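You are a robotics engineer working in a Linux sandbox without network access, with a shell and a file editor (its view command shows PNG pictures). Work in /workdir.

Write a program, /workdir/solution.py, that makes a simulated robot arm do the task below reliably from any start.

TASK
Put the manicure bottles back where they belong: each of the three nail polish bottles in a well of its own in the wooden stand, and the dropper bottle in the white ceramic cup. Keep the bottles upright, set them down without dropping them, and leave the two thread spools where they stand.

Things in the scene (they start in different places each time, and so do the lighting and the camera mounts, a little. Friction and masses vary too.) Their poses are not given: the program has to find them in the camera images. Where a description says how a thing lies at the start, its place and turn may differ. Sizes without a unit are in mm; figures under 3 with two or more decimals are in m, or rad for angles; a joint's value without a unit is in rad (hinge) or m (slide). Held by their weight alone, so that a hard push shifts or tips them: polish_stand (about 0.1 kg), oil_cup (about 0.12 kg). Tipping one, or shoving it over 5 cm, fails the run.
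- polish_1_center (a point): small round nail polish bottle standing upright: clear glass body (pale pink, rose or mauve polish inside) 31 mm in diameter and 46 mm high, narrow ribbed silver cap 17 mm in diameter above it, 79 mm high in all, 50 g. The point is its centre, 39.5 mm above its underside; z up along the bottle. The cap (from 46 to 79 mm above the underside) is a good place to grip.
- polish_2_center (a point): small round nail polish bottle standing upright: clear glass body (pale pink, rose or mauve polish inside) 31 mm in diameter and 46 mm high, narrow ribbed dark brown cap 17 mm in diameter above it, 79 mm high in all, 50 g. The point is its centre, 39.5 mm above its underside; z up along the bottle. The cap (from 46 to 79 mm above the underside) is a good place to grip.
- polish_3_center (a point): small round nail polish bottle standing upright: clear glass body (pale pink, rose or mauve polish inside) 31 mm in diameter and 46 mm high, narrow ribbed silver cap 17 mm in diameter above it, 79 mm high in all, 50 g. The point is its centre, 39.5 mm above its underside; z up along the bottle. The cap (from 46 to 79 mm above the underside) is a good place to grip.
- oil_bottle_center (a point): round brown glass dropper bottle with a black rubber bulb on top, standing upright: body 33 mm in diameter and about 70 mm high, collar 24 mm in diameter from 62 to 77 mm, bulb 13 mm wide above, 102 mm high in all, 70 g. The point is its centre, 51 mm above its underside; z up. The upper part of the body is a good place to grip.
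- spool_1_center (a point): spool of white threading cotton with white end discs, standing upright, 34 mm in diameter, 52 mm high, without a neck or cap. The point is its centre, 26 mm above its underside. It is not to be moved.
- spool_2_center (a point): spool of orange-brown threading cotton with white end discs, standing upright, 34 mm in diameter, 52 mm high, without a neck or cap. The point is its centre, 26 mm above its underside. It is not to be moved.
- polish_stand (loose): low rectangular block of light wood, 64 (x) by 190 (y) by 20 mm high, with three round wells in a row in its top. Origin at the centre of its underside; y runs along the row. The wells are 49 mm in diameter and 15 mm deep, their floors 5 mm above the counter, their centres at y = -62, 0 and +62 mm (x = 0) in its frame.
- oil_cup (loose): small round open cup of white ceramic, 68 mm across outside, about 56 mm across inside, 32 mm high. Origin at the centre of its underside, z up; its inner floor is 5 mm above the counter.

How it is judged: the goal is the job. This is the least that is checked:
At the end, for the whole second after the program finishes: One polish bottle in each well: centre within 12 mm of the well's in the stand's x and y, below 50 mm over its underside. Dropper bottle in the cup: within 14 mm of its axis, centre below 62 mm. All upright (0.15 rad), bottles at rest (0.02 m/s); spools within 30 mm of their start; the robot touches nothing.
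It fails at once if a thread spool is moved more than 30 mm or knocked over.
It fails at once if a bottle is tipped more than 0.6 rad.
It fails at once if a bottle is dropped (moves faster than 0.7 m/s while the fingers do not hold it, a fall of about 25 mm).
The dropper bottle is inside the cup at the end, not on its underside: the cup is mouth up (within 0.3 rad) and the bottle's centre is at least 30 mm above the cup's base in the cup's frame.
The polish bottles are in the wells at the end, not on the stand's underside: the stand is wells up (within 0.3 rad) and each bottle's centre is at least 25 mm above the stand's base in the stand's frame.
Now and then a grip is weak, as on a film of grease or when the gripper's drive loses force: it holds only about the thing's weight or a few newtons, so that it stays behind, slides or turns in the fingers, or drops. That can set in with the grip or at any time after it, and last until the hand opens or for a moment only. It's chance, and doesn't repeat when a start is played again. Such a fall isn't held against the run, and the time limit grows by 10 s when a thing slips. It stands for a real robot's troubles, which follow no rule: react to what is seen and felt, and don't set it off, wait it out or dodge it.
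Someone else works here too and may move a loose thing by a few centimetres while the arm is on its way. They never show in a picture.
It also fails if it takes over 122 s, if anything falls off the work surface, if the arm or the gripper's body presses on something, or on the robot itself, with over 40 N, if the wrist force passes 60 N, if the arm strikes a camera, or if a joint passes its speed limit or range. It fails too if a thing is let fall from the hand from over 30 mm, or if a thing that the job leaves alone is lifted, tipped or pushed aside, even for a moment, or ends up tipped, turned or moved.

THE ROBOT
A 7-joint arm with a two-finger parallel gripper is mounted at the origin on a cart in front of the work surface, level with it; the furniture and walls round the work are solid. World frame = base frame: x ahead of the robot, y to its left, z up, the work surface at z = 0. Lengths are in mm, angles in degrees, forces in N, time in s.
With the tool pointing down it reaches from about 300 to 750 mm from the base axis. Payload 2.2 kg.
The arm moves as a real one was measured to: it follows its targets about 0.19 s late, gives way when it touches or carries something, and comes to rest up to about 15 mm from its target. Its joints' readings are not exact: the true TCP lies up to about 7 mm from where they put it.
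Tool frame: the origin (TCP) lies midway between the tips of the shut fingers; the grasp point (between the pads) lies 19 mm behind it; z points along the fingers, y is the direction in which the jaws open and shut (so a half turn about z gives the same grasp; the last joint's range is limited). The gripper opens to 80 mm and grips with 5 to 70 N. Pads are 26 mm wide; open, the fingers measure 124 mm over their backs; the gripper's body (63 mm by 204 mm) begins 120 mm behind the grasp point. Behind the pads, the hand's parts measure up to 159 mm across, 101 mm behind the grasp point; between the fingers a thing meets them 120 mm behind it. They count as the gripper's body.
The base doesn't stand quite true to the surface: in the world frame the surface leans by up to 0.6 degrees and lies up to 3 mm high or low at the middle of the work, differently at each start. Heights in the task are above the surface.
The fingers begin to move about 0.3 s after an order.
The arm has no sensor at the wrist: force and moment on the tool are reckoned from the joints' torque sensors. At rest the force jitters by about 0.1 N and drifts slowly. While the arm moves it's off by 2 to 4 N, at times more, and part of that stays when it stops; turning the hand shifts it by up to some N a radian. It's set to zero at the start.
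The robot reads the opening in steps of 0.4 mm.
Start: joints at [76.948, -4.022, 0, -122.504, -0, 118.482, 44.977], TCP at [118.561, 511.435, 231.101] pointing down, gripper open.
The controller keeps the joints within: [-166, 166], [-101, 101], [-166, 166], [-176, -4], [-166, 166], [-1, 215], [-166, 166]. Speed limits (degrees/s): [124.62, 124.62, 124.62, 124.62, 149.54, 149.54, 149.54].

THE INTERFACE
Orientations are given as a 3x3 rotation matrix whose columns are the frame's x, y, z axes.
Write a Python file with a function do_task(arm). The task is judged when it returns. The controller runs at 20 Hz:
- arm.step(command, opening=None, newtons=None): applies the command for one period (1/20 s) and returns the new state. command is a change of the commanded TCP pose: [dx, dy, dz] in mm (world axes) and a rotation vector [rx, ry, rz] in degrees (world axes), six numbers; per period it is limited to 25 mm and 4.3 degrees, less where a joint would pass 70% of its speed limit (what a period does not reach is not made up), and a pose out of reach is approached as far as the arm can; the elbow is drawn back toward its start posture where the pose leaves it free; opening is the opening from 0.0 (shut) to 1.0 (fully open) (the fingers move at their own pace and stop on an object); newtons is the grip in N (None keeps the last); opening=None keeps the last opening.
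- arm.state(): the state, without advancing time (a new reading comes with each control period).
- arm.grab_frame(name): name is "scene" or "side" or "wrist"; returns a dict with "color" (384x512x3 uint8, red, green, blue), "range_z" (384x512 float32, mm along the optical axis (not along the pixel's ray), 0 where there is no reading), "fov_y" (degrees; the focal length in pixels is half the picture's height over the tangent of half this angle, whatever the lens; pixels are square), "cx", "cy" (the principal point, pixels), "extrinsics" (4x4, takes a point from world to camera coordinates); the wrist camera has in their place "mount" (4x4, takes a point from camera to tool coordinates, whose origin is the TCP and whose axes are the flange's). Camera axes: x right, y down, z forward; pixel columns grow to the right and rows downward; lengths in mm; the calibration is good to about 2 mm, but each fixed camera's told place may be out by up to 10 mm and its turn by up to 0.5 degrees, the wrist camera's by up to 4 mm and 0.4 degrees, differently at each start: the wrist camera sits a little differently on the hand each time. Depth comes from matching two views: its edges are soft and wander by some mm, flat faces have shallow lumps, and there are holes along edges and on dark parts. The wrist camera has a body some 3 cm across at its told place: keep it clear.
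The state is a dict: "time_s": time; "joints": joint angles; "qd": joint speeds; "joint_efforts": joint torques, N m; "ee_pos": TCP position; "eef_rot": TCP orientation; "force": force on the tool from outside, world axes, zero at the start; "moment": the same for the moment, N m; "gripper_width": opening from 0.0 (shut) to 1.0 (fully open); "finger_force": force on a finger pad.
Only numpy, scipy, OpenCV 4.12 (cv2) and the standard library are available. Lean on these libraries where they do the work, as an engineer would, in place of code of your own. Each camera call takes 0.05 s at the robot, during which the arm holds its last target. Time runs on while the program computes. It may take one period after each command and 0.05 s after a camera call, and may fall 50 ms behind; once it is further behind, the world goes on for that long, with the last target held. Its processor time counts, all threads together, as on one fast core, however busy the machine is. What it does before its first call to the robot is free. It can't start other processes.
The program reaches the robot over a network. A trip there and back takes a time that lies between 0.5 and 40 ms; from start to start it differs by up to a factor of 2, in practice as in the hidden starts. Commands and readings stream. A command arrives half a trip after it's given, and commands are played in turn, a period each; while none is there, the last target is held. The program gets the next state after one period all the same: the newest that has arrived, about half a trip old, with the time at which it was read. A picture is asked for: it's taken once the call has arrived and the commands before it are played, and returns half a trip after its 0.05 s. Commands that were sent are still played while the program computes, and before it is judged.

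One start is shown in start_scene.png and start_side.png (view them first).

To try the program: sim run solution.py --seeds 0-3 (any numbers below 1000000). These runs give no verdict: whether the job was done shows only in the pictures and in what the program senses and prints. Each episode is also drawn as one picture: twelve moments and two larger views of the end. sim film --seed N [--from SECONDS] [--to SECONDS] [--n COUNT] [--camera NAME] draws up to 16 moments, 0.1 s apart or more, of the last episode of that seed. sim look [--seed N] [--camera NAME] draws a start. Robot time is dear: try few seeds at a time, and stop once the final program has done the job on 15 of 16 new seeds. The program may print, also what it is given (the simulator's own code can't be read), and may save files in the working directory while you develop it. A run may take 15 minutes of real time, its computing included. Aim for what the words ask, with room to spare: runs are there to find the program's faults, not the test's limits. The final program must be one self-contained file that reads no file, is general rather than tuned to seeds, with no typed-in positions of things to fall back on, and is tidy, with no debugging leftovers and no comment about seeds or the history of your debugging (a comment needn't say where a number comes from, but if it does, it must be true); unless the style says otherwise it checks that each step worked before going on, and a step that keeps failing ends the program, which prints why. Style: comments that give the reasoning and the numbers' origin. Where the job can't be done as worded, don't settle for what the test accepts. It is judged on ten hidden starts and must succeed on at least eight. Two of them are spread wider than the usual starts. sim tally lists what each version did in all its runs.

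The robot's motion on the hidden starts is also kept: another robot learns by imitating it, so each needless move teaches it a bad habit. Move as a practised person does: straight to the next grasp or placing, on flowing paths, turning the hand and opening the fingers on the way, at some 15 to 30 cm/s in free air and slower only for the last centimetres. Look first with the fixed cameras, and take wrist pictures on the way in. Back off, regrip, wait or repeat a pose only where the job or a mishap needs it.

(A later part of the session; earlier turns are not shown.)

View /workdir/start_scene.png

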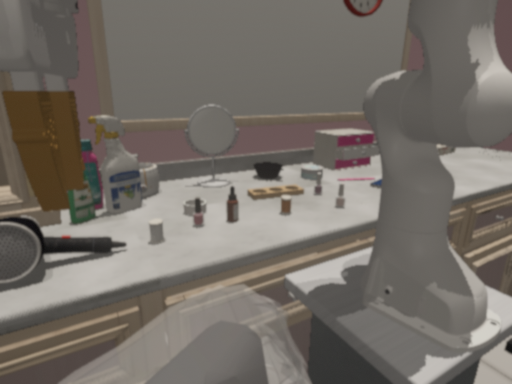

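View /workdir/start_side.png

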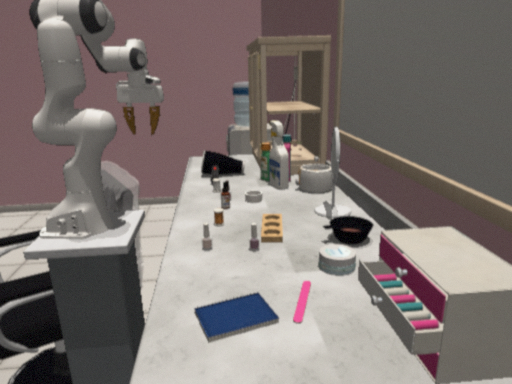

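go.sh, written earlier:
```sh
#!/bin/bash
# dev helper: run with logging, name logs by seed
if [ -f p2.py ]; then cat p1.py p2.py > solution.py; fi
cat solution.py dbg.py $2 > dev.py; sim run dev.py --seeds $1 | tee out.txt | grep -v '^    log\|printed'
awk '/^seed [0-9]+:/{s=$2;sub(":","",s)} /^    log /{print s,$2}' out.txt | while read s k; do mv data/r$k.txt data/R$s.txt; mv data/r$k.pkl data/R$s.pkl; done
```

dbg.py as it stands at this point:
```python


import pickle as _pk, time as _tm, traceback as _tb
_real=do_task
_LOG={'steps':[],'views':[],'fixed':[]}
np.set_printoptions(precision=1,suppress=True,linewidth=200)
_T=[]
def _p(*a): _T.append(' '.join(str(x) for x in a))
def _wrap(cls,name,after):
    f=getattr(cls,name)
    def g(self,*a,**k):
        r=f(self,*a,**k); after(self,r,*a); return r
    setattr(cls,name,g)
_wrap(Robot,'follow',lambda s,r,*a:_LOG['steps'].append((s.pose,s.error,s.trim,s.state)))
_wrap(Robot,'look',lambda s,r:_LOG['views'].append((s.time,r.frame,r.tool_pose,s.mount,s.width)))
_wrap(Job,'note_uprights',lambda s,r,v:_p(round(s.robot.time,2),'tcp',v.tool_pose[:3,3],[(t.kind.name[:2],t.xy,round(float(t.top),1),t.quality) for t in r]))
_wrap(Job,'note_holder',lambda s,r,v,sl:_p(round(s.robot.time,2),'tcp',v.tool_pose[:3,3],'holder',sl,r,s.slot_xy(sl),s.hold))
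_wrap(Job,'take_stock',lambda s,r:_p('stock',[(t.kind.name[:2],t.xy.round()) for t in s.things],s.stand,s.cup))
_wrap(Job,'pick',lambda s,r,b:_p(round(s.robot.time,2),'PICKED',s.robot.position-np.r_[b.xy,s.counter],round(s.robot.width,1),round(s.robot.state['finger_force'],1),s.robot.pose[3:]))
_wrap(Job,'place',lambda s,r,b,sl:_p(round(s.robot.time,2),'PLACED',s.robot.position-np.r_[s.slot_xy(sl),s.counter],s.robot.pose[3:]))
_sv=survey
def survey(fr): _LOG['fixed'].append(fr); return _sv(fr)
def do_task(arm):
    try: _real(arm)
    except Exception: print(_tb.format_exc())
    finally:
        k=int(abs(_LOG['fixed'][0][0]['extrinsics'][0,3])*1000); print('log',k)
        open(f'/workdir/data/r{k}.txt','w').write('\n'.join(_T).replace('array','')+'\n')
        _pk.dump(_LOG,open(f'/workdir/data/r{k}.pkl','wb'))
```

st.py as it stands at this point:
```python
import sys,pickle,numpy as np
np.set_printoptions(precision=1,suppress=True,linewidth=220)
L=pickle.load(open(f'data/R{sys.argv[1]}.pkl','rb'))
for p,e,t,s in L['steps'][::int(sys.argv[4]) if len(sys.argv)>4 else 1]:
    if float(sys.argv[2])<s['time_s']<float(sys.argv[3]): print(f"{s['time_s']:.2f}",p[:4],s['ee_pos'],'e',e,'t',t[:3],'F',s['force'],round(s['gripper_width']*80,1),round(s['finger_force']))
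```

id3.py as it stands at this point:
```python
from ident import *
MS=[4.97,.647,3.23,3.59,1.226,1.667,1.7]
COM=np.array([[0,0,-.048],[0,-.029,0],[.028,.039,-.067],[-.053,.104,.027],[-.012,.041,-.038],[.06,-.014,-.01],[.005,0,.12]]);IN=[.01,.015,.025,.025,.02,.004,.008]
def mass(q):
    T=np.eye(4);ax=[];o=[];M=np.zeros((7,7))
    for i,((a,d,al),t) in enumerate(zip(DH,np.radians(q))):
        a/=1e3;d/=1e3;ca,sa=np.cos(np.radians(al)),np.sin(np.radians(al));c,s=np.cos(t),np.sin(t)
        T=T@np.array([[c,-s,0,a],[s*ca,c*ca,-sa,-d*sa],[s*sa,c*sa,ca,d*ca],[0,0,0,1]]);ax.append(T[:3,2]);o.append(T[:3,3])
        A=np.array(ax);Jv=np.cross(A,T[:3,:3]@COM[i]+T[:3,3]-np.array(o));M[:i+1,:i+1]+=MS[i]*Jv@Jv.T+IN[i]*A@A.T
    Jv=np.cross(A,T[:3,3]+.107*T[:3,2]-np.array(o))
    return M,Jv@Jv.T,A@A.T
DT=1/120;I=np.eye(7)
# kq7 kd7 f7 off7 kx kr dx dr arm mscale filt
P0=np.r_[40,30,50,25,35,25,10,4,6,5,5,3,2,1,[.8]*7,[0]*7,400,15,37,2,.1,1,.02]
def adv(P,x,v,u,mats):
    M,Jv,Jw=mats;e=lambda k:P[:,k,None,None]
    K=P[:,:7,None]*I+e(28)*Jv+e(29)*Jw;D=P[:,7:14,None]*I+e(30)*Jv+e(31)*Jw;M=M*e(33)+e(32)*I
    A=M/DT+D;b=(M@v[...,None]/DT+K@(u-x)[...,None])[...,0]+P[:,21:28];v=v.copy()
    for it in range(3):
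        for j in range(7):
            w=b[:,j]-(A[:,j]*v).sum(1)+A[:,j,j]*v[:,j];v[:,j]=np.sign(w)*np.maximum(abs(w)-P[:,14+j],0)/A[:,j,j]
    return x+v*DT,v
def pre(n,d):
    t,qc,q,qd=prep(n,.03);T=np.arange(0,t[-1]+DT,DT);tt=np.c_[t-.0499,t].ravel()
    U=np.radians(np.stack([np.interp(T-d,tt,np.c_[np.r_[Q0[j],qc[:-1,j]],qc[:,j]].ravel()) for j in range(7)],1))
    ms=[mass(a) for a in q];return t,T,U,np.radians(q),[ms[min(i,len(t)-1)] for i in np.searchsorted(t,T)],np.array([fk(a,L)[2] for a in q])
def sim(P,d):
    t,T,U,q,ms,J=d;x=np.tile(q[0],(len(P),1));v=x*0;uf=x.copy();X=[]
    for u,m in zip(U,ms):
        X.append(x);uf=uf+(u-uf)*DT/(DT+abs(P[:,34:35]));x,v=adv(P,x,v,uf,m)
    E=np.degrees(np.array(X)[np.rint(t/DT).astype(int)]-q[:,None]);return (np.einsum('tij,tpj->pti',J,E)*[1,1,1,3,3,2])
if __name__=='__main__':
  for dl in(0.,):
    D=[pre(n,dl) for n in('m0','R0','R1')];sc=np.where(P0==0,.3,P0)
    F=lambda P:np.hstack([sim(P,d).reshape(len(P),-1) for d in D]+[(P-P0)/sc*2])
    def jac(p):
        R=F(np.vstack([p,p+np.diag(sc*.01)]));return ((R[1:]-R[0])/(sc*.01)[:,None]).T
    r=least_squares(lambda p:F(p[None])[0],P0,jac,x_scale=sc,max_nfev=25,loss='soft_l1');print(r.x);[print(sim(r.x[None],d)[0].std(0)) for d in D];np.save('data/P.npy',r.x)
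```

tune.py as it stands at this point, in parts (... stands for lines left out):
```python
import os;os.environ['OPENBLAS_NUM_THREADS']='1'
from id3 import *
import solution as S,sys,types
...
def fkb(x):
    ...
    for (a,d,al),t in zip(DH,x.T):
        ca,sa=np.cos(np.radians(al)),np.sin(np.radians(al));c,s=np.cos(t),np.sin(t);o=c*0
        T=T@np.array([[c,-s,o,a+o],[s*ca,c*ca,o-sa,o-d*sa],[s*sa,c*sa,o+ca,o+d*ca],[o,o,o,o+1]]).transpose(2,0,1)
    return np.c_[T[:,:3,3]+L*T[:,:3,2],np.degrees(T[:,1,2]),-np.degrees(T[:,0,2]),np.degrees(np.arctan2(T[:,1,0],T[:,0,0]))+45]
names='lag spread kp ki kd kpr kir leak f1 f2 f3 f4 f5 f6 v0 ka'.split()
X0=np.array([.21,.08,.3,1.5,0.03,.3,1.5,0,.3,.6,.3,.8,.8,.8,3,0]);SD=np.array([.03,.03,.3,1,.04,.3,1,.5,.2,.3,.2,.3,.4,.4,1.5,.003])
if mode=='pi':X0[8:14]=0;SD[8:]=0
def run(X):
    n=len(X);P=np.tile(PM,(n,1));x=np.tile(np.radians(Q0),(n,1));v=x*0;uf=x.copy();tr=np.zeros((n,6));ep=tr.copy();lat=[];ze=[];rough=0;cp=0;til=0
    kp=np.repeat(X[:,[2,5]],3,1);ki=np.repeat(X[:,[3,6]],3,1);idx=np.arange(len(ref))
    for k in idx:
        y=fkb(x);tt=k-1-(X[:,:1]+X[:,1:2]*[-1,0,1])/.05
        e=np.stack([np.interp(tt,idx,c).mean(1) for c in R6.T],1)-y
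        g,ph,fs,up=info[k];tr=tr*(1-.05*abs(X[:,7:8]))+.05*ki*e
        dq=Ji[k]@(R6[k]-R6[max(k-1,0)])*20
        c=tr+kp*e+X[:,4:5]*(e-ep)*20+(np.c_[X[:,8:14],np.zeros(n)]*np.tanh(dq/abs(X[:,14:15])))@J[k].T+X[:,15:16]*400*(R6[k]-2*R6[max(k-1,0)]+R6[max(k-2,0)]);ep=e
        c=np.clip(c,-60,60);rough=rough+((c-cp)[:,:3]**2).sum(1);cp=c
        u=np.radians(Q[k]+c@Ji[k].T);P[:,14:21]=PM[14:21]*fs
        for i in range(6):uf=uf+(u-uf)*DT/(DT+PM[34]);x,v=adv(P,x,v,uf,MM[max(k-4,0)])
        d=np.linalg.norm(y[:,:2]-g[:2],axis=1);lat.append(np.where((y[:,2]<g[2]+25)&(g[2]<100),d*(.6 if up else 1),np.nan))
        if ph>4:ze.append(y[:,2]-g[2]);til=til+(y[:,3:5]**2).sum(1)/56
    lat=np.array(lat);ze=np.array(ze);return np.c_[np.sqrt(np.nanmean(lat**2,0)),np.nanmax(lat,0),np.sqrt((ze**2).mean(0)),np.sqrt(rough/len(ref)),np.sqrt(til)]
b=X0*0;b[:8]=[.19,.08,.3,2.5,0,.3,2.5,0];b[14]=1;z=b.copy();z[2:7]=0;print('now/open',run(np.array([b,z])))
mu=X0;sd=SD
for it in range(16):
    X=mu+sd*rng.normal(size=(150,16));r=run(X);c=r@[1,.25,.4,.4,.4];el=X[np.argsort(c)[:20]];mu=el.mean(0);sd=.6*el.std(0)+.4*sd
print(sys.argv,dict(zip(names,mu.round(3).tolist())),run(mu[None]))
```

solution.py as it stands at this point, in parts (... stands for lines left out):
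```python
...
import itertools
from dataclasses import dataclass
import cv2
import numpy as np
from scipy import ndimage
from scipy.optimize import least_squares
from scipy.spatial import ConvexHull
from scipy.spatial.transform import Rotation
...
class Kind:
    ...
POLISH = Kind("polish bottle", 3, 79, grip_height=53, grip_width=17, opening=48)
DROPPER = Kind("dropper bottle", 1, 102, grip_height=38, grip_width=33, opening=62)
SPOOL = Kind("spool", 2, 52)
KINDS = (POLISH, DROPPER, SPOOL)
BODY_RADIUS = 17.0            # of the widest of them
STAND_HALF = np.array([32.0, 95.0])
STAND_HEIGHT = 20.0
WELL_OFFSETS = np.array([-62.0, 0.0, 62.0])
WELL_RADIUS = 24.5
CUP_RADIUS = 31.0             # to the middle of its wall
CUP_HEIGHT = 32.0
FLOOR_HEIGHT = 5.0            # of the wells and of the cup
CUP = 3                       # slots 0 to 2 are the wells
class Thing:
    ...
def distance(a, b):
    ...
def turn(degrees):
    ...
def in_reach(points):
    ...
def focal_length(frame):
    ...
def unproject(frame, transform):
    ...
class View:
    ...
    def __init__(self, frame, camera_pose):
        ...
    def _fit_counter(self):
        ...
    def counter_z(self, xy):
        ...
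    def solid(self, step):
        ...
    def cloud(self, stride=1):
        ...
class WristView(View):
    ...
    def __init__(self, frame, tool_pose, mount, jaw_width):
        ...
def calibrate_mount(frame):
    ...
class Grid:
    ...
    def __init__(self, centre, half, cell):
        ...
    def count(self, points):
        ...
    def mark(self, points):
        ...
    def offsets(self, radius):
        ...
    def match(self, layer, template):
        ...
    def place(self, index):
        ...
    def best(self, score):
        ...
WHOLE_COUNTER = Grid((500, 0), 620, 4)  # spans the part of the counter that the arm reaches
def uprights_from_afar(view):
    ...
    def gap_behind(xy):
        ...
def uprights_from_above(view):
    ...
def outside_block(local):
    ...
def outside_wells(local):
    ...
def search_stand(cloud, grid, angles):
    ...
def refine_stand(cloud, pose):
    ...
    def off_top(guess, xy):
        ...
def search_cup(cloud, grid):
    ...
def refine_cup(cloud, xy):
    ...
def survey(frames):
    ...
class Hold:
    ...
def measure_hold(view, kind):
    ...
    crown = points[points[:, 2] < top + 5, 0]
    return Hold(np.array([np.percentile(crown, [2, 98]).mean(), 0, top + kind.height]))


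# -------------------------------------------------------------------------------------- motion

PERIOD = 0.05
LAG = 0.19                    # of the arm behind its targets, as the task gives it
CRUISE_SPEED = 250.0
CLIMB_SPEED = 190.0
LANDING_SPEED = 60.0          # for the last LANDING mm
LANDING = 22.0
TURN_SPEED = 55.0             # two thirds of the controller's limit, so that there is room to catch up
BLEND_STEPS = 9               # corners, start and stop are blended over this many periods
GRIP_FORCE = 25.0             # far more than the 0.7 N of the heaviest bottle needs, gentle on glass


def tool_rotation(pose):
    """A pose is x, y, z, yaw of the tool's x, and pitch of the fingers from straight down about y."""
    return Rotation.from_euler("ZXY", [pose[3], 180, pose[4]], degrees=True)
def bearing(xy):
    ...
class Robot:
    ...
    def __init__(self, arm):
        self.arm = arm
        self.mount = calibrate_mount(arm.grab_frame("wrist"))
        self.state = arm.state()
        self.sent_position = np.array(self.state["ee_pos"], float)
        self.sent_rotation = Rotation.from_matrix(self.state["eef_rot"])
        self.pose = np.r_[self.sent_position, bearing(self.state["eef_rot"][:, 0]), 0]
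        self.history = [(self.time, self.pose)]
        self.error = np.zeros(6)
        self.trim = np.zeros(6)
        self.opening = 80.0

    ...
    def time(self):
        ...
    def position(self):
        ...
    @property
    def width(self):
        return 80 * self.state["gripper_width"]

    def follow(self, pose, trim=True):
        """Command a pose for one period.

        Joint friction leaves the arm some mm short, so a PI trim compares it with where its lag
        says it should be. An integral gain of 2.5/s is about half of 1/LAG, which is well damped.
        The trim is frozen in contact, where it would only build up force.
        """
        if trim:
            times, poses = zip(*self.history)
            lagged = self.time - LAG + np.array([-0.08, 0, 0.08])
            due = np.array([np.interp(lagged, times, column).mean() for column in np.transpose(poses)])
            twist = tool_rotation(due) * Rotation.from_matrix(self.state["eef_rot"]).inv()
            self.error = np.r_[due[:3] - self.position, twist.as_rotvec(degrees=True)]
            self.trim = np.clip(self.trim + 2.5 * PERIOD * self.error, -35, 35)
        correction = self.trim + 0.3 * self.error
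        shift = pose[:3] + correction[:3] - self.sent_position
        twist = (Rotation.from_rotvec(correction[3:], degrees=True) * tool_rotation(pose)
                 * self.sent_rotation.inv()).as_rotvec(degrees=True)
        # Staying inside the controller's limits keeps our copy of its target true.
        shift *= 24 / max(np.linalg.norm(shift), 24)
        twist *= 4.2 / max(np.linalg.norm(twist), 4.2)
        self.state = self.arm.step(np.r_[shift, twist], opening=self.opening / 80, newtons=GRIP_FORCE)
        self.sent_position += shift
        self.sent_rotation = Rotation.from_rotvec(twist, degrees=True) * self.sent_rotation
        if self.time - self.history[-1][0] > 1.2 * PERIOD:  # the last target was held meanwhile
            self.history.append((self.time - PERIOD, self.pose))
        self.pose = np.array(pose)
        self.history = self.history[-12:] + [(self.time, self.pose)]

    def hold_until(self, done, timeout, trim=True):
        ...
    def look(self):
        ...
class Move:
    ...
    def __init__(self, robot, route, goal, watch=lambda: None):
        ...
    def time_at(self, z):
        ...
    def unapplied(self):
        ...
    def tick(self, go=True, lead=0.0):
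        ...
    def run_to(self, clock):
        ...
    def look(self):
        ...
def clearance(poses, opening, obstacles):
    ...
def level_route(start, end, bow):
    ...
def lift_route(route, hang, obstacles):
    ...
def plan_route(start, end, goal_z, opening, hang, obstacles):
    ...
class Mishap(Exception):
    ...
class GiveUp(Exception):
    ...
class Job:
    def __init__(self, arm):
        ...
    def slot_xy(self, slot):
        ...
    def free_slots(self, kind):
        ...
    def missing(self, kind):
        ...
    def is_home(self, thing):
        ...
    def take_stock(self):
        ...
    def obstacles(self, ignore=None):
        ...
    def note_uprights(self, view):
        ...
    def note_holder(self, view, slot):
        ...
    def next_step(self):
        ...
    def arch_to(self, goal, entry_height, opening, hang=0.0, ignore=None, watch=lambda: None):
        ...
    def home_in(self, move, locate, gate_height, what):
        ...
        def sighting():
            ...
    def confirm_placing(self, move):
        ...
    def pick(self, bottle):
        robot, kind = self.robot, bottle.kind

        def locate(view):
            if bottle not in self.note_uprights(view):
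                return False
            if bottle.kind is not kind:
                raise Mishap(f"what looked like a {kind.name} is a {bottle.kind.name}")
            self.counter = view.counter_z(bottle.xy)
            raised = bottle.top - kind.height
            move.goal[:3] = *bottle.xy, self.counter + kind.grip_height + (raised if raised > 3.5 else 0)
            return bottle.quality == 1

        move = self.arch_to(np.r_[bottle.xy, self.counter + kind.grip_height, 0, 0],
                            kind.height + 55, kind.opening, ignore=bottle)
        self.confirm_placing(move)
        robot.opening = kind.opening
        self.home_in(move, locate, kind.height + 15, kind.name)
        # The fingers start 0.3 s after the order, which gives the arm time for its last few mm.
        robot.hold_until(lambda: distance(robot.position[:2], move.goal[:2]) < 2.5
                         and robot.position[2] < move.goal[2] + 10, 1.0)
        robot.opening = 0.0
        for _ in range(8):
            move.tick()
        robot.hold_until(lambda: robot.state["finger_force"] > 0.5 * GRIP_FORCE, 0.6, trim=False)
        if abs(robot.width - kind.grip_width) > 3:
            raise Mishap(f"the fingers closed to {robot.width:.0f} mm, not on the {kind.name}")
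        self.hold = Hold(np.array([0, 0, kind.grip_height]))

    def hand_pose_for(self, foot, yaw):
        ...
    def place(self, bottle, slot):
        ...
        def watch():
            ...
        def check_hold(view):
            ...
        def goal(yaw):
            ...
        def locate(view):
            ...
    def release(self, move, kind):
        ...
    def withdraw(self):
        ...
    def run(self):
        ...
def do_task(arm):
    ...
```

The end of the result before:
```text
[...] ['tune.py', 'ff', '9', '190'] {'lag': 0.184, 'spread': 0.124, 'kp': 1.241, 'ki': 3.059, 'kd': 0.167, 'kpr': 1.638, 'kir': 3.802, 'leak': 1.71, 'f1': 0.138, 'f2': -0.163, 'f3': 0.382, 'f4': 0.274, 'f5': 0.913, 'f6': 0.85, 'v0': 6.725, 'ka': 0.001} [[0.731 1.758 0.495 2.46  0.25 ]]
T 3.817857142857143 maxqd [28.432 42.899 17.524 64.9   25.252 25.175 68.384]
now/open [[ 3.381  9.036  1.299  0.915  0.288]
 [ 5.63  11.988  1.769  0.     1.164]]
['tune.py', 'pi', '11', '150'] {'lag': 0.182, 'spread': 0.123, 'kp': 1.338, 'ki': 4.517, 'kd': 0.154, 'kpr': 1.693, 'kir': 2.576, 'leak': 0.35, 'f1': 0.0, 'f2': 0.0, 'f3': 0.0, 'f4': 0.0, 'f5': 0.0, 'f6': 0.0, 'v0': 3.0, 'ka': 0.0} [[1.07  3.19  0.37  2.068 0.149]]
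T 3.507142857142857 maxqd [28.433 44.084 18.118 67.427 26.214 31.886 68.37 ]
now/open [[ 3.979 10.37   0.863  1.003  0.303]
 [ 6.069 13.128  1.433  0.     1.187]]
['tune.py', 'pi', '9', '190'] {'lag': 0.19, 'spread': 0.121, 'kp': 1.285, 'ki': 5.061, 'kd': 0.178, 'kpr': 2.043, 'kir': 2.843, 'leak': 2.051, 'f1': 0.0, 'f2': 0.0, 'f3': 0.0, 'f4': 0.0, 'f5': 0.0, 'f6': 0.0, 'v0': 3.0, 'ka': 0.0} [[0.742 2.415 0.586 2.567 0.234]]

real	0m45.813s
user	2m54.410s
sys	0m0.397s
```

```bash
cd /workdir; cat p1.py p2.py > solution.py; rm p1.py p2.py p1d.py; cat > ed.py <<'E'
def edit(*pairs):
    s=open('solution.py').read()
    for p in pairs:
        assert s.count(p[0])==1,(s.count(p[0]),p[0])
        if len(p)==2: s=s.replace(*p)
        else:
            a=s.index(p[0]);b=s.index(p[1],a) if p[1] else len(s);s=s[:a]+p[2]+s[b:]
    open('solution.py','w').write(s)
E
python3 - <<'E'
from ed import edit
edit(
('        Joint friction leaves the arm','        shift = pose[:3] + correction','''        Joint friction pulls the arm up to 12 mm off its line, so a PID term compares it with where
        its lag says it should be. The gains were tuned on a model fitted to recorded moves of this
        arm, then eased a little. The term is frozen in contact, where it would only build up force.
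        """
        drift = 0.0
        if trim:
            times, poses = zip(*self.history)
            lagged = self.time - LAG + np.linspace(-0.15, 0.15, 7)  # the arm smooths as well as lags
            due = np.array([np.interp(lagged, times, column).mean() for column in np.transpose(poses)])
            twist = tool_rotation(due) * Rotation.from_matrix(self.state["eef_rot"]).inv()
            error = np.r_[due[:3] - self.position, twist.as_rotvec(degrees=True)]
            drift = (error - self.error) / max(self.time - self.error_time, PERIOD)
            self.error, self.error_time = error, self.time
            self.trim = np.clip(self.trim + INTEGRAL_GAIN * PERIOD * error, -35, 35)
        correction = self.trim + np.clip(1.1 * self.error + 0.13 * drift, -15, 15)
'''),
("        self.error = np.zeros(6)\n","        self.error, self.error_time = np.zeros(6), self.time\n"),
("CRUISE_SPEED = 250.0\nCLIMB_SPEED = 190.0","INTEGRAL_GAIN = np.repeat([3.8, 2.4], 3)  # per second, for place and for turn\nCRUISE_SPEED = 250.0\nCLIMB_SPEED = 170.0"),
("BLEND_STEPS = 9 ","BLEND_STEPS = 11"),
("        if abs(robot.width - kind.grip_width) > 3:","        # The soft pads were measured to read 3 to 4 mm less than the bottle is wide.\n        if not -6.5 < robot.width - kind.grip_width < 3:"),
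("        self.hold = Hold(np.array([0, 0, kind.grip_height]))","        self.hold = Hold(np.array([0, 0, kind.grip_height + robot.position[2] - move.goal[2]]))"),
)
E
sed -i "s/(s.pose,s.error,s.trim,s.state)/(s.pose,s.error,s.trim,s.state,s.sent_position.copy(),s.sent_rotation.as_matrix())/" dbg.py; sed -i 's/for p,e,t,s in/for p,e,t,s,*_ in/' st.py
./go.sh 0-3; grep -h 'PICKED\|PLACED' data/R[0-3].txt
```

```text
seed 0: ran (27.05 s, 0.07 s of it while the program computed)
  peaks (forces smoothed over 0.04 s; joint_speed as a share of its limit): {'wrist_N': 6.84, 'joint_speed': 0.51}
    Stopped: the polish bottle met something above the stand's floor.
seed 1: ran (24.12 s, 0.07 s of it while the program computed)
  peaks (forces smoothed over 0.04 s; joint_speed as a share of its limit): {'wrist_N': 12.25, 'joint_speed': 0.51}
    Stopped: the polish bottle met something above the stand's floor.
seed 2: ran (22.15 s, 0.07 s of it while the program computed)
  peaks (forces smoothed over 0.04 s; joint_speed as a share of its limit): {'wrist_N': 16.8, 'joint_speed': 0.37}; upsets: ['polish_1 was moved 19 mm at 13.2 s']
    Stopped: the polish bottle met something above the stand's floor.
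seed 3: ran (37.63 s, 0.07 s of it while the program computed)
  peaks (forces smoothed over 0.04 s; joint_speed as a share of its limit): {'wrist_N': 12.23, 'joint_speed': 0.45}; upsets: ['polish_1 was moved 25 mm at 18.2 s']
    All four bottles were seen standing in their places.
seed 0 drawn, picture: /workdir/pics/film_15_0.png
seed 1 drawn, picture: /workdir/pics/film_15_1.png
seed 2 drawn, picture: /workdir/pics/film_15_2.png
seed 3 drawn, picture: /workdir/pics/film_15_3.png
4 run
5.87 PICKED [-9.9 14.4 36.7] 29.1 25.0 [46.9  0. ]
9.91 PLACED [ 2.8 -3.1 41.9] [46.9  0. ]
14.39 PICKED [ 4.9 -6.4 52.6] 14.4 24.9 [46.9  0. ]
18.18 PLACED [ 8.  13.8 55.9] [26.9  0. ]
22.68 PICKED [-6.6 -7.7 50.7] 14.0 25.0 [26.9  0. ]
5.66 PICKED [  4.  -12.7  51.9] 14.0 25.0 [66.9  0. ]
9.22 PLACED [ -9.  -13.2  53.8] [26.9  0. ]
14.05 PICKED [ 1.2 -9.2 37.8] 29.5 25.6 [26.9  0. ]
17.05 PLACED [ 1.2 -0.3 40.4] [26.9  0. ]
20.17 PICKED [ 1.5 -0.2 53.4] 14.4 25.0 [26.9  0. ]
4.74 PICKED [  6.6 -11.9  52.6] 14.4 25.0 [76.9  0. ]
8.25 PLACED [-3.4 -8.  55.6] [56.9  0. ]
11.47 PICKED [ 2.5  0.5 51.5] 14.0 25.0 [56.9  0. ]
14.22 PLACED [-6.3  3.1 52.4] [56.9  0. ]
18.67 PICKED [ 2.9 10.3 52.5] 13.3 25.0 [36.9  0. ]
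6.48 PICKED [ -1.6 -10.5  52.4] 14.0 24.9 [36.9  0. ]
9.89 PLACED [-5.1 -6.1 52.3] [36.9  0. ]
13.59 PICKED [ 0.3  0.6 37.2] 29.1 25.4 [36.9  0. ]
16.67 PLACED [ 1.9  8.7 42.6] [36.9  0. ]
21.21 PICKED [ 8.4 13.9 51.8] 14.4 25.0 [16.9  0. ]
25.31 PLACED [ 5.1 10.3 54.7] [26.9  0. ]
30.55 PICKED [ -8.8 -14.1  54.1] 14.4 24.8 [6.9 0. ]
35.23 PLACED [-1.5 -5.6 55.5] [36.9  0. ]
```

```bash
cd /workdir; python3 st.py 1 2.6 5.8 2; sed -i "s/for dl in(0.,):/for dl in[float(__import__('sys').argv[1])]:/; s/for n in('m0','R0','R1')/for n in('m0','R0','R1','R2')/; s#np.save('data/P.npy',r.x)#print(dl,r.cost);np.save(f'data/P{dl}.npy',r.x)#" id3.py; sed -i "s/^    return o$/    return o[:150]/" ident.py; export OPENBLAS_NUM_THREADS=1; for d in 0.0 0.025 0.05 0.075; do python3 id3.py $d > data/i$d.txt & done; wait; cat data/i0*.txt
```

```text
2.62 [527.1 224.2 128.1  67.3] [486.4 253.4 147.2] e [ 7.1  0.6  1.2  0.3  0.5 -0.2] t [ 9.4 10.7  0.4] F [-4.1  2.  -0.5] 47.8 0
2.81 [538.  216.5 111.4  67. ] [530.6 229.1 139.8] e [ -1.2 -10.2 -13.9  -0.8   0.9  -0.3] t [10.5  7.5 -3. ] F [0.9 0.6 2.7] 47.8 0
2.91 [541.5 214.   96.6  67. ] [543.4 207.  119.6] e [-10.4   6.1  -5.9  -0.2   0.   -0.1] t [ 7.2  8.2 -6.2] F [ 1.7 -1.5  1.3] 47.8 0
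3.01 [541.7 213.9  94.4  66.9] [545.5 204.  100.7] e [-9.7 16.5  4.5  1.  -0.7  0.4] t [ 3.3 13.9 -5.4] F [ 0.2 -2.7 -0.1] 47.8 0
3.11 [541.7 213.9  94.4  66.9] [542.4 221.   92.4] e [-5.8  4.2  9.8  0.7  0.2 -0.4] t [ 0.7 17.1 -2. ] F [-1.  -0.8 -2. ] 47.8 0
3.21 [541.8 213.9  94.5  66.9] [538.8 231.6  93.2] e [  1.4 -14.4   5.7  -0.3   0.5  -1.4] t [ 0.5 13.3  0.7] F [-0.4  2.  -0.9] 47.8 0
3.31 [541.8 213.9  94.5  66.9] [540.7 226.5  96.7] e [  3.2 -16.   -0.1  -0.3  -0.1  -0.8] t [1.7 6.9 1.2] F [-2.2  1.6 -0. ] 47.8 0
3.41 [541.8 213.9  94.5  66.9] [546.  216.8  96.8] e [-2.1 -8.1 -3.  -0.3 -0.1  0.4] t [1.5 2.9 0.2] F [-0.9  1.   1.2] 47.8 0
3.51 [541.8 213.9  94.5  66.9] [546.4 210.4  92.7] e [-6.   1.3 -0.8 -0.3  0.2  0.7] t [-0.5  2.7 -0.4] F [ 1.4 -0.2  0.1] 47.8 0
3.68 [541.  214.8  94.5  66.9] [537.7 224.   89.9] e [ 2.5 -4.9  5.1 -0.5 -0.5 -0.4] t [-0.9  2.4  0.9] F [-0.5  0.2 -1.8] 47.8 0
3.78 [540.2 215.8  94.5  66.9] [537.9 228.3  92.9] e [  4.5 -13.5   3.2  -0.7  -0.4  -0.6] t [ 0.7 -2.1  2.4] F [-1.6  3.3 -2.3] 47.8 0
3.88 [539.9 216.2  94.5  66.9] [542.4 219.8  95.1] e [  1.3 -10.6   0.1  -0.5   0.   -0.3] t [ 1.6 -6.8  2.7] F [-1.4  1.9  0.7] 47.8 0
3.98 [539.7 216.4  92.9  66.9] [546.2 207.9  94.5] e [-4.1  1.8 -0.6 -0.3  0.2  0.5] t [ 0.6 -7.3  2.5] F [-0.7 -0.3  0.4] 47.8 0
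4.08 [539.7 216.5  85.3  66.9] [544.5 207.3  92.8] e [-6.  10.4  0.4 -0.2 -0.   1. ] t [-1.6 -3.9  2.5] F [ 0.5 -1.2 -1. ] 47.8 0
4.18 [539.7 216.5  74.7  66.9] [538.1 218.4  90.8] e [-1.7  4.  -0.  -0.3 -0.3  0.2] t [-2.8 -1.5  2.6] F [ 0.3 -1.  -0.1] 47.8 0
4.36 [539.7 215.9  64.2  66.9] [537.  222.5  83.6] e [ 4.6 -9.2 -6.  -0.4 -0.2 -0.8] t [-1.6 -3.6  1.2] F [-2.1  2.8  0.3] 47.8 0
4.46 [539.9 215.2  58.9  66.9] [541.2 210.7  74.3] e [ 0.3 -0.6 -5.6 -0.3  0.2  0.4] t [-1.1 -4.9 -1. ] F [-0.6  0.   1.6] 47.8 0
4.56 [539.9 214.9  56.4  66.9] [539.7 203.9  63.4] e [-1.7 10.6 -2.2  0.1 -0.1  1.1] t [-1.7 -1.8 -2.3] F [ 0.9 -2.2  0. ] 47.8 0
4.66 [539.9 214.7  55.   66.9] [536.1 213.3  56.2] e [ 2.3  8.5  2.8  0.3 -0.8  0.1] t [-1.2  2.1 -1.7] F [-0.8 -1.3 -0.8] 47.8 0
4.76 [539.9 214.7  55.   66.9] [537.4 225.1  55.6] e [ 3.6 -5.1  2.9 -0.1 -0.2 -1. ] t [ 0.2  1.5 -0.4] F [-1.4  1.8  0.6] 47.8 0
4.86 [539.9 214.7  55.   66.9] [539.7 222.3  56.2] e [  1.4 -10.7  -0.1  -0.5   0.4  -0.5] t [ 0.9 -2.5 -0.2] F [-0.1  1.5  0.8] 47.8 0
4.96 [539.9 214.7  54.8  66.9] [541.3 211.4  55.2] e [-0.6 -2.2 -0.6 -0.3  0.3  0.3] t [ 0.8 -4.3 -0.4] F [-0.8  0.  -0.5] 47.8 0
5.06 [539.9 214.7  54.8  66.9] [542.5 206.6  54.3] e [-2.5  7.4  0.4  0.1  0.   0.6] t [ 0.1 -2.2 -0.4] F [ 0.1 -1.3  0.2] 47.8 0
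5.16 [539.9 214.7  54.8  66.9] [539.4 214.5  53.9] e [-1.5  5.3  0.8  0.  -0.   0.2] t [-0.7  0.3 -0.1] F [ 0.2 -0.8  1.4] 47.8 0
5.26 [539.9 214.7  54.8  66.9] [535.7 223.   53.5] e [ 2.8 -5.   1.2 -0.3 -0.2 -0.7] t [-0.  -0.6  0.3] F [-0.7  2.3  0.1] 47.1 0
5.36 [539.9 214.7  54.8  66.9] [537.2 219.3  53.5] e [ 4.2 -8.3  1.3 -0.3 -0.2 -0.8] t [ 0.8 -2.2  0.6] F [-1.2  1.9  0.1] 39.6 0
5.46 [539.9 214.7  54.8  66.9] [541.3 209.   53.7] e [ 4.2 -8.3  1.3 -0.3 -0.2 -0.8] t [ 0.8 -2.2  0.6] F [-0.9  0.1  0.5] 29.9 0
5.56 [539.9 214.7  54.8  66.9] [543.6 203.   53.7] e [ 4.2 -8.3  1.3 -0.3 -0.2 -0.8] t [ 0.8 -2.2  0.6] F [-0.6  0.7 -0.1] 20.1 0
5.66 [539.9 214.7  54.8  66.9] [544.  201.9  53.7] e [ 4.2 -8.3  1.3 -0.3 -0.2 -0.8] t [ 0.8 -2.2  0.6] F [-1.6  1.   0.7] 14.0 25
5.76 [539.9 214.7  57.1  66.9] [543.6 203.   53.6] e [-3.9 12.3  1.2  0.4  0.   0.8] t [-0.7  2.6  1. ] F [-1.1  0.1  1.6] 14.0 25
[ 49.752  36.53   39.777  23.009  26.164  21.045  11.172   4.982   7.699   3.81    3.969   1.253   0.94    1.111   0.656   1.071   0.462   0.811   0.927   0.473   0.407  -0.098   0.914  -0.004
  -0.29   -0.164  -0.123  -0.049 337.071  15.72   16.359   1.358   0.11    0.931   0.137]
[0.916 1.244 0.582 0.157 0.353 0.238]
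[2.143 2.203 1.419 0.575 0.645 0.531]
[1.382 1.925 1.323 0.489 0.698 0.481]
[1.474 1.892 1.283 0.492 0.556 0.597]
0.0 1634.8045313657021
[ 45.139  46.034  63.7    28.983  29.672  26.591  13.696   4.568  10.15    4.49    5.171   1.394   1.421   1.357   0.736   1.477   0.796   1.116   1.111   0.611   0.522  -0.14    1.191  -0.103
  -0.407  -0.2    -0.149  -0.048 471.211  20.381  28.39    1.928   0.095   1.165   0.105]
[0.729 0.96  0.482 0.12  0.287 0.173]
[1.482 1.606 1.044 0.44  0.509 0.389]
[1.001 1.508 0.957 0.407 0.575 0.359]
[1.151 1.336 1.108 0.463 0.489 0.449]
0.025 1129.0740403663463
[ 30.363  34.657  55.545  20.984  20.499  21.488   9.404   3.449   8.166   4.404   4.253   0.94    1.561   0.999   0.58    1.168   0.654   0.81    0.809   0.484   0.385  -0.159   0.909  -0.1
  -0.302  -0.137  -0.105  -0.024 367.831  15.154  27.997   1.717   0.045   0.878   0.066]
[0.642 0.764 0.341 0.115 0.26  0.125]
[0.995 1.161 0.781 0.321 0.343 0.257]
[0.72  1.257 0.634 0.367 0.433 0.278]
[0.868 0.953 0.889 0.401 0.382 0.32 ]
0.05 772.6886737430696
[ 26.274  30.873  60.716  20.111  17.856  19.596   8.314   3.356   7.703   5.836   4.354   1.023   1.742   0.951   0.495   1.089   0.665   0.791   0.721   0.447   0.348  -0.194   0.822  -0.01
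  -0.284  -0.118  -0.09   -0.012 343.679  13.341  30.39    1.731   0.034   0.847   0.03 ]
[0.552 0.678 0.291 0.146 0.203 0.094]
[0.721 0.842 0.685 0.274 0.234 0.165]
[0.625 1.158 0.554 0.37  0.351 0.251]
[0.622 0.815 0.819 0.37  0.319 0.244]
0.075 610.2846881224684
```

```bash
cd /workdir; export OPENBLAS_NUM_THREADS=1; for d in 0.085 0.095 0.105 0.115; do python3 id3.py $d > data/i$d.txt & done; wait; tail -qn1 data/i0*.txt; cat data/i0.095.txt; cp data/P0.095.npy data/P.npy
python3 - <<'E'
s=open('tune.py').read()
s=s.replace("def run(X):\n","def run(X,dl=11):\n    buf=[np.tile(np.radians(Q0),(len(X),1))]*dl;ul=buf[0]\n")
s=s.replace("for i in range(6):uf=uf+(u-uf)","for i in range(6):buf.append(ul+(u-ul)*(i+1)/6);uf=uf+(buf.pop(0)-uf)")
s=s.replace("        d=np.linalg.norm(y[:,:2]-g","        ul=u\n        d=np.linalg.norm(y[:,:2]-g").replace("DT+PM[34]","DT+abs(PM[34])")
s=s.replace("r=run(X);","r=(run(X,12)+run(X,15))/2;").replace("[1,.25,.4,.4,.4]","[1,.25,.4,.7,.4]").replace("run(mu[None]))","run(mu[None],12),run(mu[None],15))")
s=s.replace("print('now/open',run(np.array([b,z])))","w=b.copy();w[:7]=[.19,.12,1.1,3.8,.13,1.1,2.4];print('first/open/pid',run(np.array([b,z,w]),12))")
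open('tune.py','w').write(s)
E
rm data/t_*; for a in "pi 11 170" "ff 11 170" "pi 13 140" "ff 13 140"; do python3 tune.py $a > "data/t_$a.txt" 2>&1 & done; wait; cat data/t_*
```

```text
0.0 1634.8045313657021
0.025 1129.0740403663463
0.05 772.6886737430696
0.075 610.2846881224684
0.085 593.2462263622593
0.095 589.7549236390621
0.105 917.8284795360804
0.115 1652.2772878557894
[ 23.477  28.584  55.458  19.06   17.121  18.111   7.807   3.283   7.327   5.684   4.243   1.154   1.753   0.919   0.45    1.017   0.625   0.762   0.682   0.411   0.327  -0.206   0.762   0.026
  -0.268  -0.106  -0.083  -0.01  324.103  12.158  30.157   1.66    0.03    0.829  -0.005]
[0.525 0.685 0.276 0.153 0.188 0.098]
[0.693 0.788 0.701 0.293 0.221 0.149]
[0.632 1.151 0.564 0.367 0.335 0.247]
[0.555 0.8   0.814 0.36  0.297 0.218]
0.095 589.7549236390621
T 3.7035714285714287 maxqd [28.432 42.994 17.624 64.931 25.282 28.519 68.375]
first/open/pid [[  4.054  11.102   2.598   1.115   0.327]
 [  5.82   12.201   1.456   0.      1.218]
 [108.88  232.657  32.629  96.573  31.651]]
['tune.py', 'ff', '11', '170'] {'lag': 0.205, 'spread': 0.118, 'kp': 0.42, 'ki': 2.96, 'kd': 0.072, 'kpr': 0.773, 'kir': -0.615, 'leak': 2.494, 'f1': 0.009, 'f2': -0.145, 'f3': 0.204, 'f4': 0.05, 'f5': 1.782, 'f6': 0.601, 'v0': 4.082, 'ka': 0.0} [[1.222 2.478 0.489 1.255 0.612]] [[1.267 3.258 0.409 1.404 0.597]]
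T 3.9964285714285714 maxqd [28.429 41.902 17.222 62.503 24.152 23.489 68.386]
first/open/pid [[  3.453   9.219   1.945   0.998   0.276]
 [  5.485  11.555   1.626   0.      1.211]
 [112.668 278.735  48.89   96.048  33.579]]
['tune.py', 'ff', '13', '140'] {'lag': 0.213, 'spread': 0.105, 'kp': 0.419, 'ki': 2.774, 'kd': 0.057, 'kpr': 0.85, 'kir': -0.442, 'leak': 1.624, 'f1': 0.063, 'f2': -0.21, 'f3': 0.196, 'f4': 0.214, 'f5': 1.599, 'f6': 0.601, 'v0': 5.922, 'ka': -0.0} [[1.141 2.252 0.402 0.969 0.644]] [[1.164 2.82  0.323 1.077 0.639]]
T 3.7035714285714287 maxqd [28.432 42.994 17.624 64.931 25.282 28.519 68.375]
first/open/pid [[  4.054  11.102   2.598   1.115   0.327]
 [  5.82   12.201   1.456   0.      1.218]
 [108.88  232.657  32.629  96.573  31.651]]
['tune.py', 'pi', '11', '170'] {'lag': 0.217, 'spread': 0.129, 'kp': 0.47, 'ki': 3.991, 'kd': 0.081, 'kpr': 0.427, 'kir': 4.05, 'leak': 2.034, 'f1': 0.0, 'f2': 0.0, 'f3': 0.0, 'f4': 0.0, 'f5': 0.0, 'f6': 0.0, 'v0': 3.0, 'ka': 0.0} [[1.286 3.167 0.907 1.349 0.334]] [[1.489 3.77  0.88  1.534 0.308]]
T 3.9964285714285714 maxqd [28.429 41.902 17.222 62.503 24.152 23.489 68.386]
first/open/pid [[  3.453   9.219   1.945   0.998   0.276]
 [  5.485  11.555   1.626   0.      1.211]
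 [112.668 278.735  48.89   96.048  33.579]]
['tune.py', 'pi', '13', '140'] {'lag': 0.212, 'spread': 0.115, 'kp': 0.388, 'ki': 4.578, 'kd': 0.072, 'kpr': 0.533, 'kir': 2.629, 'leak': 1.793, 'f1': 0.0, 'f2': 0.0, 'f3': 0.0, 'f4': 0.0, 'f5': 0.0, 'f6': 0.0, 'v0': 3.0, 'ka': 0.0} [[1.097 2.471 0.785 1.094 0.4  ]] [[1.26  2.933 0.794 1.256 0.383]]
```

```bash
cd /workdir; python3 - <<'E'
from ed import edit
edit(
("""on a model fitted to recorded moves of this
        arm, then eased a little. The term is frozen in contact, where it would only build up force.""","""on a model fitted to recorded moves of this
        arm; its dead time of 0.1 s allows no higher ones. The integral leaks because friction flips
        with each joint's direction. In contact the term is frozen, as it would only build up force."""),
("np.clip(self.trim + INTEGRAL_GAIN * PERIOD * error, -35, 35)","np.clip(self.trim + PERIOD * (3.8 * error - 1.7 * self.trim), -25, 25)"),
("1.1 * self.error + 0.13 * drift, -15, 15","0.4 * self.error + 0.065 * drift, -10, 10"),
("INTEGRAL_GAIN = np.repeat([3.8, 2.4], 3)  # per second, for place and for turn\n",""),
("LAG = 0.19                    # of the arm behind its targets, as the task gives it","LAG = 0.215                   # of the readings behind the commands, from the fit to recorded moves"),
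("move.goal[:2]) < 2.5","move.goal[:2]) < 3.5"),
)
E
./go.sh 0-1; grep -h 'PICKED\|PLACED' data/R[0-1].txt;python3 st.py 1 2.4 9 2
```

```text
seed 0: ran (30.21 s, 0.07 s of it while the program computed)
  peaks (forces smoothed over 0.04 s; joint_speed as a share of its limit): {'wrist_N': 8.54, 'joint_speed': 0.41}
    All four bottles were seen standing in their places.
seed 1: ran (10.77 s, 0.07 s of it while the program computed)
  peaks (forces smoothed over 0.04 s; joint_speed as a share of its limit): {'wrist_N': 6.85, 'joint_speed': 0.49}
    Stopped: what looked like a dropper bottle is a polish bottle.
seed 0 drawn, picture: /workdir/pics/film_17_0.png
seed 1 drawn, picture: /workdir/pics/film_17_1.png
2 run
4.21 PICKED [-2.   1.9 38.2] 29.1 25.0 [46.9  0. ]
7.45 PLACED [ 0.8 -0.4 43.5] [46.9  0. ]
10.93 PICKED [-0.8 -0.2 53.5] 14.4 25.0 [46.9  0. ]
14.97 PLACED [-0.7 -0.7 57.2] [26.9  0. ]
18.22 PICKED [ 0.6  0.2 53. ] 14.0 25.0 [26.9  0. ]
21.81 PLACED [-1.3  0.1 56.5] [-43.1   0. ]
24.85 PICKED [ 1.1  0.5 52.5] 14.4 25.0 [-43.1   0. ]
27.74 PLACED [-0.1  0.8 56.9] [-43.1   0. ]
4.56 PICKED [-0.   2.7 51.6] 14.0 25.0 [66.9  0. ]
7.92 PLACED [ 2.1  1.6 54.8] [26.9  0. ]
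2.42 [494.  247.8 146.2  68.1] [450.8 270.9 156.1] e [ 0.2  5.3 -2.1  0.5  0.5 -0. ] t [ 4.8  5.6 -1.5] F [-0.3  0.4  0.6] 47.8 0
2.52 [515.1 233.8 138.1  67.6] [465.7 260.5 151.6] e [ 1.9  4.8 -1.4  0.6  0.3  0. ] t [ 4.4  6.6 -1.8] F [-2.7  1.6  0. ] 47.8 0
2.62 [527.6 225.2 128.8  67.3] [484.1 249.7 147.7] e [ 5.9  1.4 -1.8  0.5  0.1 -0. ] t [ 5.5  6.3 -2.1] F [-2.2  2.2  0.5] 47.8 0
2.81 [538.6 217.7 111.7  67. ] [521.2 224.6 134.7] e [ 1.7  2.9 -4.2  0.1  0.1  0.2] t [ 5.9  6.  -3. ] F [0.2 0.3 1.2] 47.8 0
2.91 [542.2 215.2  96.3  67. ] [532.  215.  123.3] e [-1.   7.  -1.7  0.3  0.1  0.3] t [ 4.7  7.2 -3.4] F [-1.  -0.6  1.1] 47.8 0
3.08 [541.5 215.4  93.3  66.9] [538.  216.7 101.5] e [ 1.   3.   1.1  0.5 -0.1  0.1] t [ 4.   7.9 -2.8] F [-1.   0.1  1.1] 47.8 0
3.18 [540.4 215.7  87.   66.9] [538.2 218.9  92. ] e [ 2.5 -2.   4.8  0.5 -0.2 -0.1] t [ 4.1  6.3 -0.9] F [-0.5  0.9  0.1] 47.8 0
3.28 [540.  215.8  77.3  66.9] [538.6 217.5  88.4] e [ 3.4 -3.1  4.4  0.7 -0.3 -0.2] t [4.7 4.1 1. ] F [-0.6  1.   0.5] 47.8 0
3.38 [539.8 215.9  67.   66.9] [541.4 215.   87.8] e [ 1.5 -0.7  0.8  0.6 -0.3  0. ] t [4.7 3.  1.5] F [-2.   0.8  1.2] 47.8 0
3.56 [539.7 215.8  60.1  66.9] [544.  213.9  78.3] e [-4.1  1.9 -5.2  0.2  0.2  0.1] t [ 2.6  3.1 -0.6] F [0.4 1.  0.5] 47.8 0
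3.66 [539.7 215.8  56.8  66.9] [541.8 214.6  69.3] e [-3.2  1.7 -4.1  0.3  0.   0.1] t [ 0.8  3.3 -2.1] F [-0.2  0.3  0.4] 47.8 0
3.76 [539.7 215.8  55.1  66.9] [539.7 215.7  61. ] e [-0.7  0.7 -1.1  0.5 -0.2 -0.1] t [ 0.2  3.1 -2.5] F [-0.4  1.5 -1. ] 47.8 0
3.86 [539.7 215.8  54.6  66.9] [539.5 215.9  55.8] e [ 0.3 -0.1  2.   0.5 -0.2 -0.3] t [ 0.3  2.6 -1.6] F [-1.   1.3 -0.3] 47.8 0
3.96 [539.7 215.8  54.6  66.9] [540.  215.1  54.4] e [ 0.   0.2  2.1  0.4 -0.2 -0.2] t [ 0.3  2.2 -0.5] F [-1.1  1.2  0.9] 47.8 0
4.06 [539.7 215.8  54.6  66.9] [540.5 214.4  54.1] e [-0.6  1.2  1.1  0.3 -0.2 -0. ] t [0.1 2.2 0. ] F [-1.2  1.4  0.6] 47.8 0
4.16 [539.7 215.8  54.6  66.9] [540.5 214.9  53.9] e [-0.9  1.4  0.7  0.2 -0.2  0.1] t [-0.2  2.3  0.3] F [-1.2  1.1  0.2] 47.1 0
4.26 [539.7 215.8  54.6  66.9] [540.1 216.3  53.7] e [-0.8  0.9  0.7  0.1 -0.2  0.1] t [-0.4  2.3  0.4] F [-0.9  0.2  0. ] 39.6 0
4.36 [539.7 215.8  54.6  66.9] [539.7 217.4  53.4] e [-0.8  0.9  0.7  0.1 -0.2  0.1] t [-0.4  2.3  0.4] F [-1.4  0.5 -0.5] 29.9 0
4.46 [539.7 215.8  54.6  66.9] [539.5 218.1  53.2] e [-0.8  0.9  0.7  0.1 -0.2  0.1] t [-0.4  2.3  0.4] F [-1.4 -0.3 -0.5] 20.1 0
4.56 [539.7 215.8  54.6  66.9] [539.7 218.5  53.1] e [-0.8  0.9  0.7  0.1 -0.2  0.1] t [-0.4  2.3  0.4] F [-1.7 -0.4  1.2] 14.0 25
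4.66 [539.7 215.8  56.9  66.9] [539.8 218.6  53.1] e [-0.1 -2.7  1.4 -0.5 -0.3 -0. ] t [-0.3  1.   0.9] F [-1.8 -0.8  1.2] 14.0 25
4.76 [539.7 215.8  62.3  66.9] [540.  218.3  53.2] e [-0.2 -2.7  1.7 -0.6 -0.3  0. ] t [-0.3 -0.2  1.3] F [-1.5 -0.  -0.3] 14.0 25
4.86 [539.7 215.8  70.8  66.9] [540.5 217.4  53.6] e [-0.5 -2.1  3.1 -0.5 -0.3 -0. ] t [-0.4 -1.   2.1] F [-1.1  0.1 -0.9] 14.0 25
4.96 [539.8 215.7  82.3  66.9] [541.9 217.1  56.4] e [-1.3 -1.3  5.5 -0.4 -0.1 -0.3] t [-0.7 -1.3  3.5] F [-1.4 -0.6 -2.5] 14.0 25
5.06 [541.9 212.7  94.6  66.4] [543.  217.7  63.4] e [-3.2 -1.6  7.2 -0.3  0.3 -0.3] t [-1.6 -1.6  5.5] F [-0.8  0.3 -2.5] 14.0 25
5.23 [549.4 202.2 109.9  64.4] [541.3 215.6  86.2] e [-0.2 -3.1  5.7 -0.3  0.2 -0.4] t [-1.9 -2.3  6.9] F [-0.7  2.5 -1.6] 14.0 25
5.33 [561.4 185.3 119.2  61.3] [543.9 211.6 100.7] e [ 0.7 -2.6  0.5 -0.4  0.1 -0.3] t [-1.4 -2.9  6.4] F [-1.8  1.6 -1.1] 14.0 25
5.43 [573.4 168.4 122.7  58.2] [549.5 204.  111.3] e [ 1.4 -4.  -2.1 -0.6  0.3 -0.5] t [-0.7 -3.8  4.8] F [-2.6  0.9 -0.7] 14.0 25
5.53 [587.6 148.4 123.6  54.5] [557.7 189.5 118.1] e [ 2.1 -4.  -2.3 -0.6  0.4 -0.3] t [ 0.1 -4.7  3.2] F [-1.1  2.8 -0.9] 14.0 25
5.63 [602.1 128.1 124.2  50.7] [568.4 168.8 123.7] e [ 3.3 -0.7 -2.6 -0.5  0.3 -0.1] t [ 1.1 -4.5  1.7] F [-2.7  0.9 -0. ] 14.0 25
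5.73 [616.6 107.7 124.8  46.9] [582.1 146.1 127.2] e [ 3.9  3.1 -3.6 -0.3  0.4 -0.3] t [ 2.4 -3.   0.3] F [-2.8  1.4  0.9] 14.0 25
5.83 [631.1  87.3 125.5  43.1] [596.7 124.3 128.2] e [ 3.3  6.1 -4.3  0.   0.5 -0.4] t [ 3.2 -0.5 -1.3] F [-2.5  0.9 -0.1] 14.0 25
6.01 [650.6  56.7 126.5  37.9] [621.9  90.1 125.7] e [ 3.8  5.8 -1.6  0.8  0.4 -0.6] t [ 4.   1.9 -2.1] F [-3.4  0.3 -0.6] 14.0 25
6.11 [667.4  29.5 125.3  33.3] [635.   73.3 124. ] e [ 2.2  5.9  0.6  1.   0.2 -0.4] t [ 4.3  3.8 -1.7] F [-4.2  1.8 -1.7] 14.0 25
6.21 [677.1  14.5 120.5  30.7] [647.2  56.1 124. ] e [ 3.5  1.4  2.2  0.8  0.1 -0.9] t [ 4.7  4.1 -0.7] F [-5.   2.  -0.3] 14.0 25
6.31 [685.4   2.2 110.7  28.5] [660.5  34.3 125.1] e [ 3.3  1.1  0.5  0.6  0.1 -0.4] t [ 5.2  3.7 -0.2] F [-4.5  0.6 -0.5] 14.0 25
6.48 [689.9  -5.8  95.8  27.1] [679.4   1.7 118.3] e [ 0.9  7.2 -3.3  0.4  0.3 -0.1] t [ 4.8  5.4 -1.4] F [-2.4 -1.7 -0.4] 14.0 25
6.58 [690.2  -7.   88.8  27. ] [683.3  -5.1 108.5] e [ 1.   8.5 -1.9  0.4  0.1 -0.5] t [ 4.3  7.6 -2. ] F [-3.6 -0.6  1.3] 14.0 25
6.68 [690.1  -7.2  88.7  27. ] [683.7  -4.7  96.6] e [ 3.3  4.3  0.7  0.5 -0.4 -0.3] t [ 4.6  8.4 -1.7] F [-4.5 -0.5  0.8] 14.0 25
6.78 [690.1  -7.3  84.3  26.9] [684.8  -2.6  87.4] e [ 5.  -1.   4.9  0.5 -1.  -0.2] t [ 5.6  7.1 -0. ] F [-4.3 -0.   0. ] 14.0 25
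6.88 [690.   -7.3  75.2  26.9] [687.5  -2.7  84.1] e [ 3.9 -4.4  5.   0.4 -0.9 -0.5] t [6.3 4.5 1.9] F [-4.3  1.  -0.4] 14.0 25
6.98 [690.   -7.3  66.2  26.9] [689.6  -5.3  83.9] e [ 1.4 -3.3  1.4  0.2 -0.5 -0.3] t [6.  2.4 2.5] F [-3.7  1.   0.8] 14.0 25
7.17 [689.7  -7.5  60.1  26.9] [691.2  -8.4  75.4] e [-0.9  0.9 -4.2 -0.1 -0.2  0.2] t [4.7 2.2 0.6] F [-4.7 -0.3  0.2] 14.0 25
7.27 [689.6  -7.5  57.   26.9] [691.4  -7.4  67.7] e [-1.3  0.9 -3.3 -0.2 -0.2  0.2] t [ 3.5  2.2 -0.8] F [-4.6 -1.4  0.7] 14.0 25
7.37 [689.6  -7.5  55.8  26.9] [691.3  -5.3  60.4] e [-1.5 -1.1 -0.6 -0.2 -0.2  0. ] t [ 2.4  1.7 -1.2] F [-4.4 -1.2  1.4] 14.0 25
7.47 [689.5  -7.5  55.6  26.9] [691.6  -4.   57.7] e [-1.2 -3.   2.4 -0.3 -0.2 -0.1] t [ 1.5  0.5 -0.4] F [-5.4 -0.9  1.4] 14.0 25
7.57 [689.5  -7.6  55.5  26.9] [691.8  -4.4  57.5] e [-2.1 -3.4 -0.3 -0.4 -0.  -0.1] t [ 0.5 -0.9 -0.2] F [-6.2  0.3  4. ] 14.0 25
7.67 [689.5  -7.6  55.5  26.9] [692.   -5.   57.5] e [-2.2 -3.1 -1.  -0.5 -0.  -0. ] t [ 0.1 -1.4 -0.4] F [-5.5  0.5  5. ] 14.0 25
7.77 [689.5  -7.6  55.5  26.9] [692.1  -5.2  57.5] e [-2.2 -3.1 -1.  -0.5 -0.  -0. ] t [ 0.1 -1.4 -0.4] F [-5.1  0.7  4.5] 15.1 6
7.87 [689.5  -7.6  55.5  26.9] [691.2  -6.   56.5] e [-2.2 -3.1 -1.  -0.5 -0.  -0. ] t [ 0.1 -1.4 -0.4] F [-4.  -0.1  0.8] 22.7 0
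7.97 [689.5  -7.6  56.3  26.9] [689.8  -7.2  54.8] e [-0.9 -1.  -0.  -0.4 -0.2 -0.2] t [-0.1 -1.4 -0.4] F [-3.2 -0.9  1.1] 32.4 0
8.07 [689.5  -7.6  60.2  26.9] [689.3  -7.8  53.9] e [ 0.1  0.   1.4 -0.3 -0.3 -0.2] t [-0.1 -1.3  0.1] F [-3.5 -0.5  1.3] 38.1 0
8.17 [689.5  -7.6  67.1  26.9] [689.5  -7.6  53.9] e [ 0.2  0.3  2.6 -0.3 -0.3 -0.2] t [-0.  -1.   0.9] F [-3.2 -0.4  1.4] 38.9 0
8.27 [689.5  -7.6  77.2  26.9] [690.1  -6.9  55.3] e [-0.1 -0.3  4.7 -0.2 -0.2 -0.1] t [-0.  -0.8  2.3] F [-4.7 -0.6 -0.3] 38.9 0
8.37 [687.7  -7.6  89.4  26.9] [692.2  -6.3  60.7] e [-1.4 -1.   6.5 -0.1  0.  -0.2] t [-0.4 -1.   4.1] F [-5.3 -1.3 -0.8] 38.9 0
8.47 [681.4  -7.8 102.5  26.9] [693.6  -6.3  70.7] e [-4.1 -1.3  6.6 -0.   0.6 -0.2] t [-1.6 -1.3  5.9] F [-4.8 -0.1 -1.7] 38.9 0
8.57 [667.8  -8.3 116.1  26.9] [691.4  -6.8  84.2] e [-5.1 -1.2  5.1 -0.1  0.6 -0.2] t [-3.1 -1.5  7. ] F [-4.1 -0.6 -1.7] 38.9 0
8.75 [644.   -9.1 127.9  26.9] [683.6  -8.4 111.9] e [-8.1  0.1 -1.7 -0.1  0.4 -0.1] t [-5.4 -1.3  5.6] F [-3.7  0.2 -0.4] 38.9 0
8.85 [616.  -10.  134.9  26.9] [675.1  -8.9 120.6] e [-11.9   0.4  -3.8  -0.2   0.5  -0.1] t [-8.5 -1.   3.4] F [-1.9 -0.1  1. ] 38.9 0
8.95 [586.6 -11.  140.5  26.9] [654.7  -9.6 124.1] e [-13.4   0.4  -0.4  -0.2   0.   -0. ] t [-12.   -0.7   2.3] F [-2.2  0.2 -1.2] 38.9 0
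```

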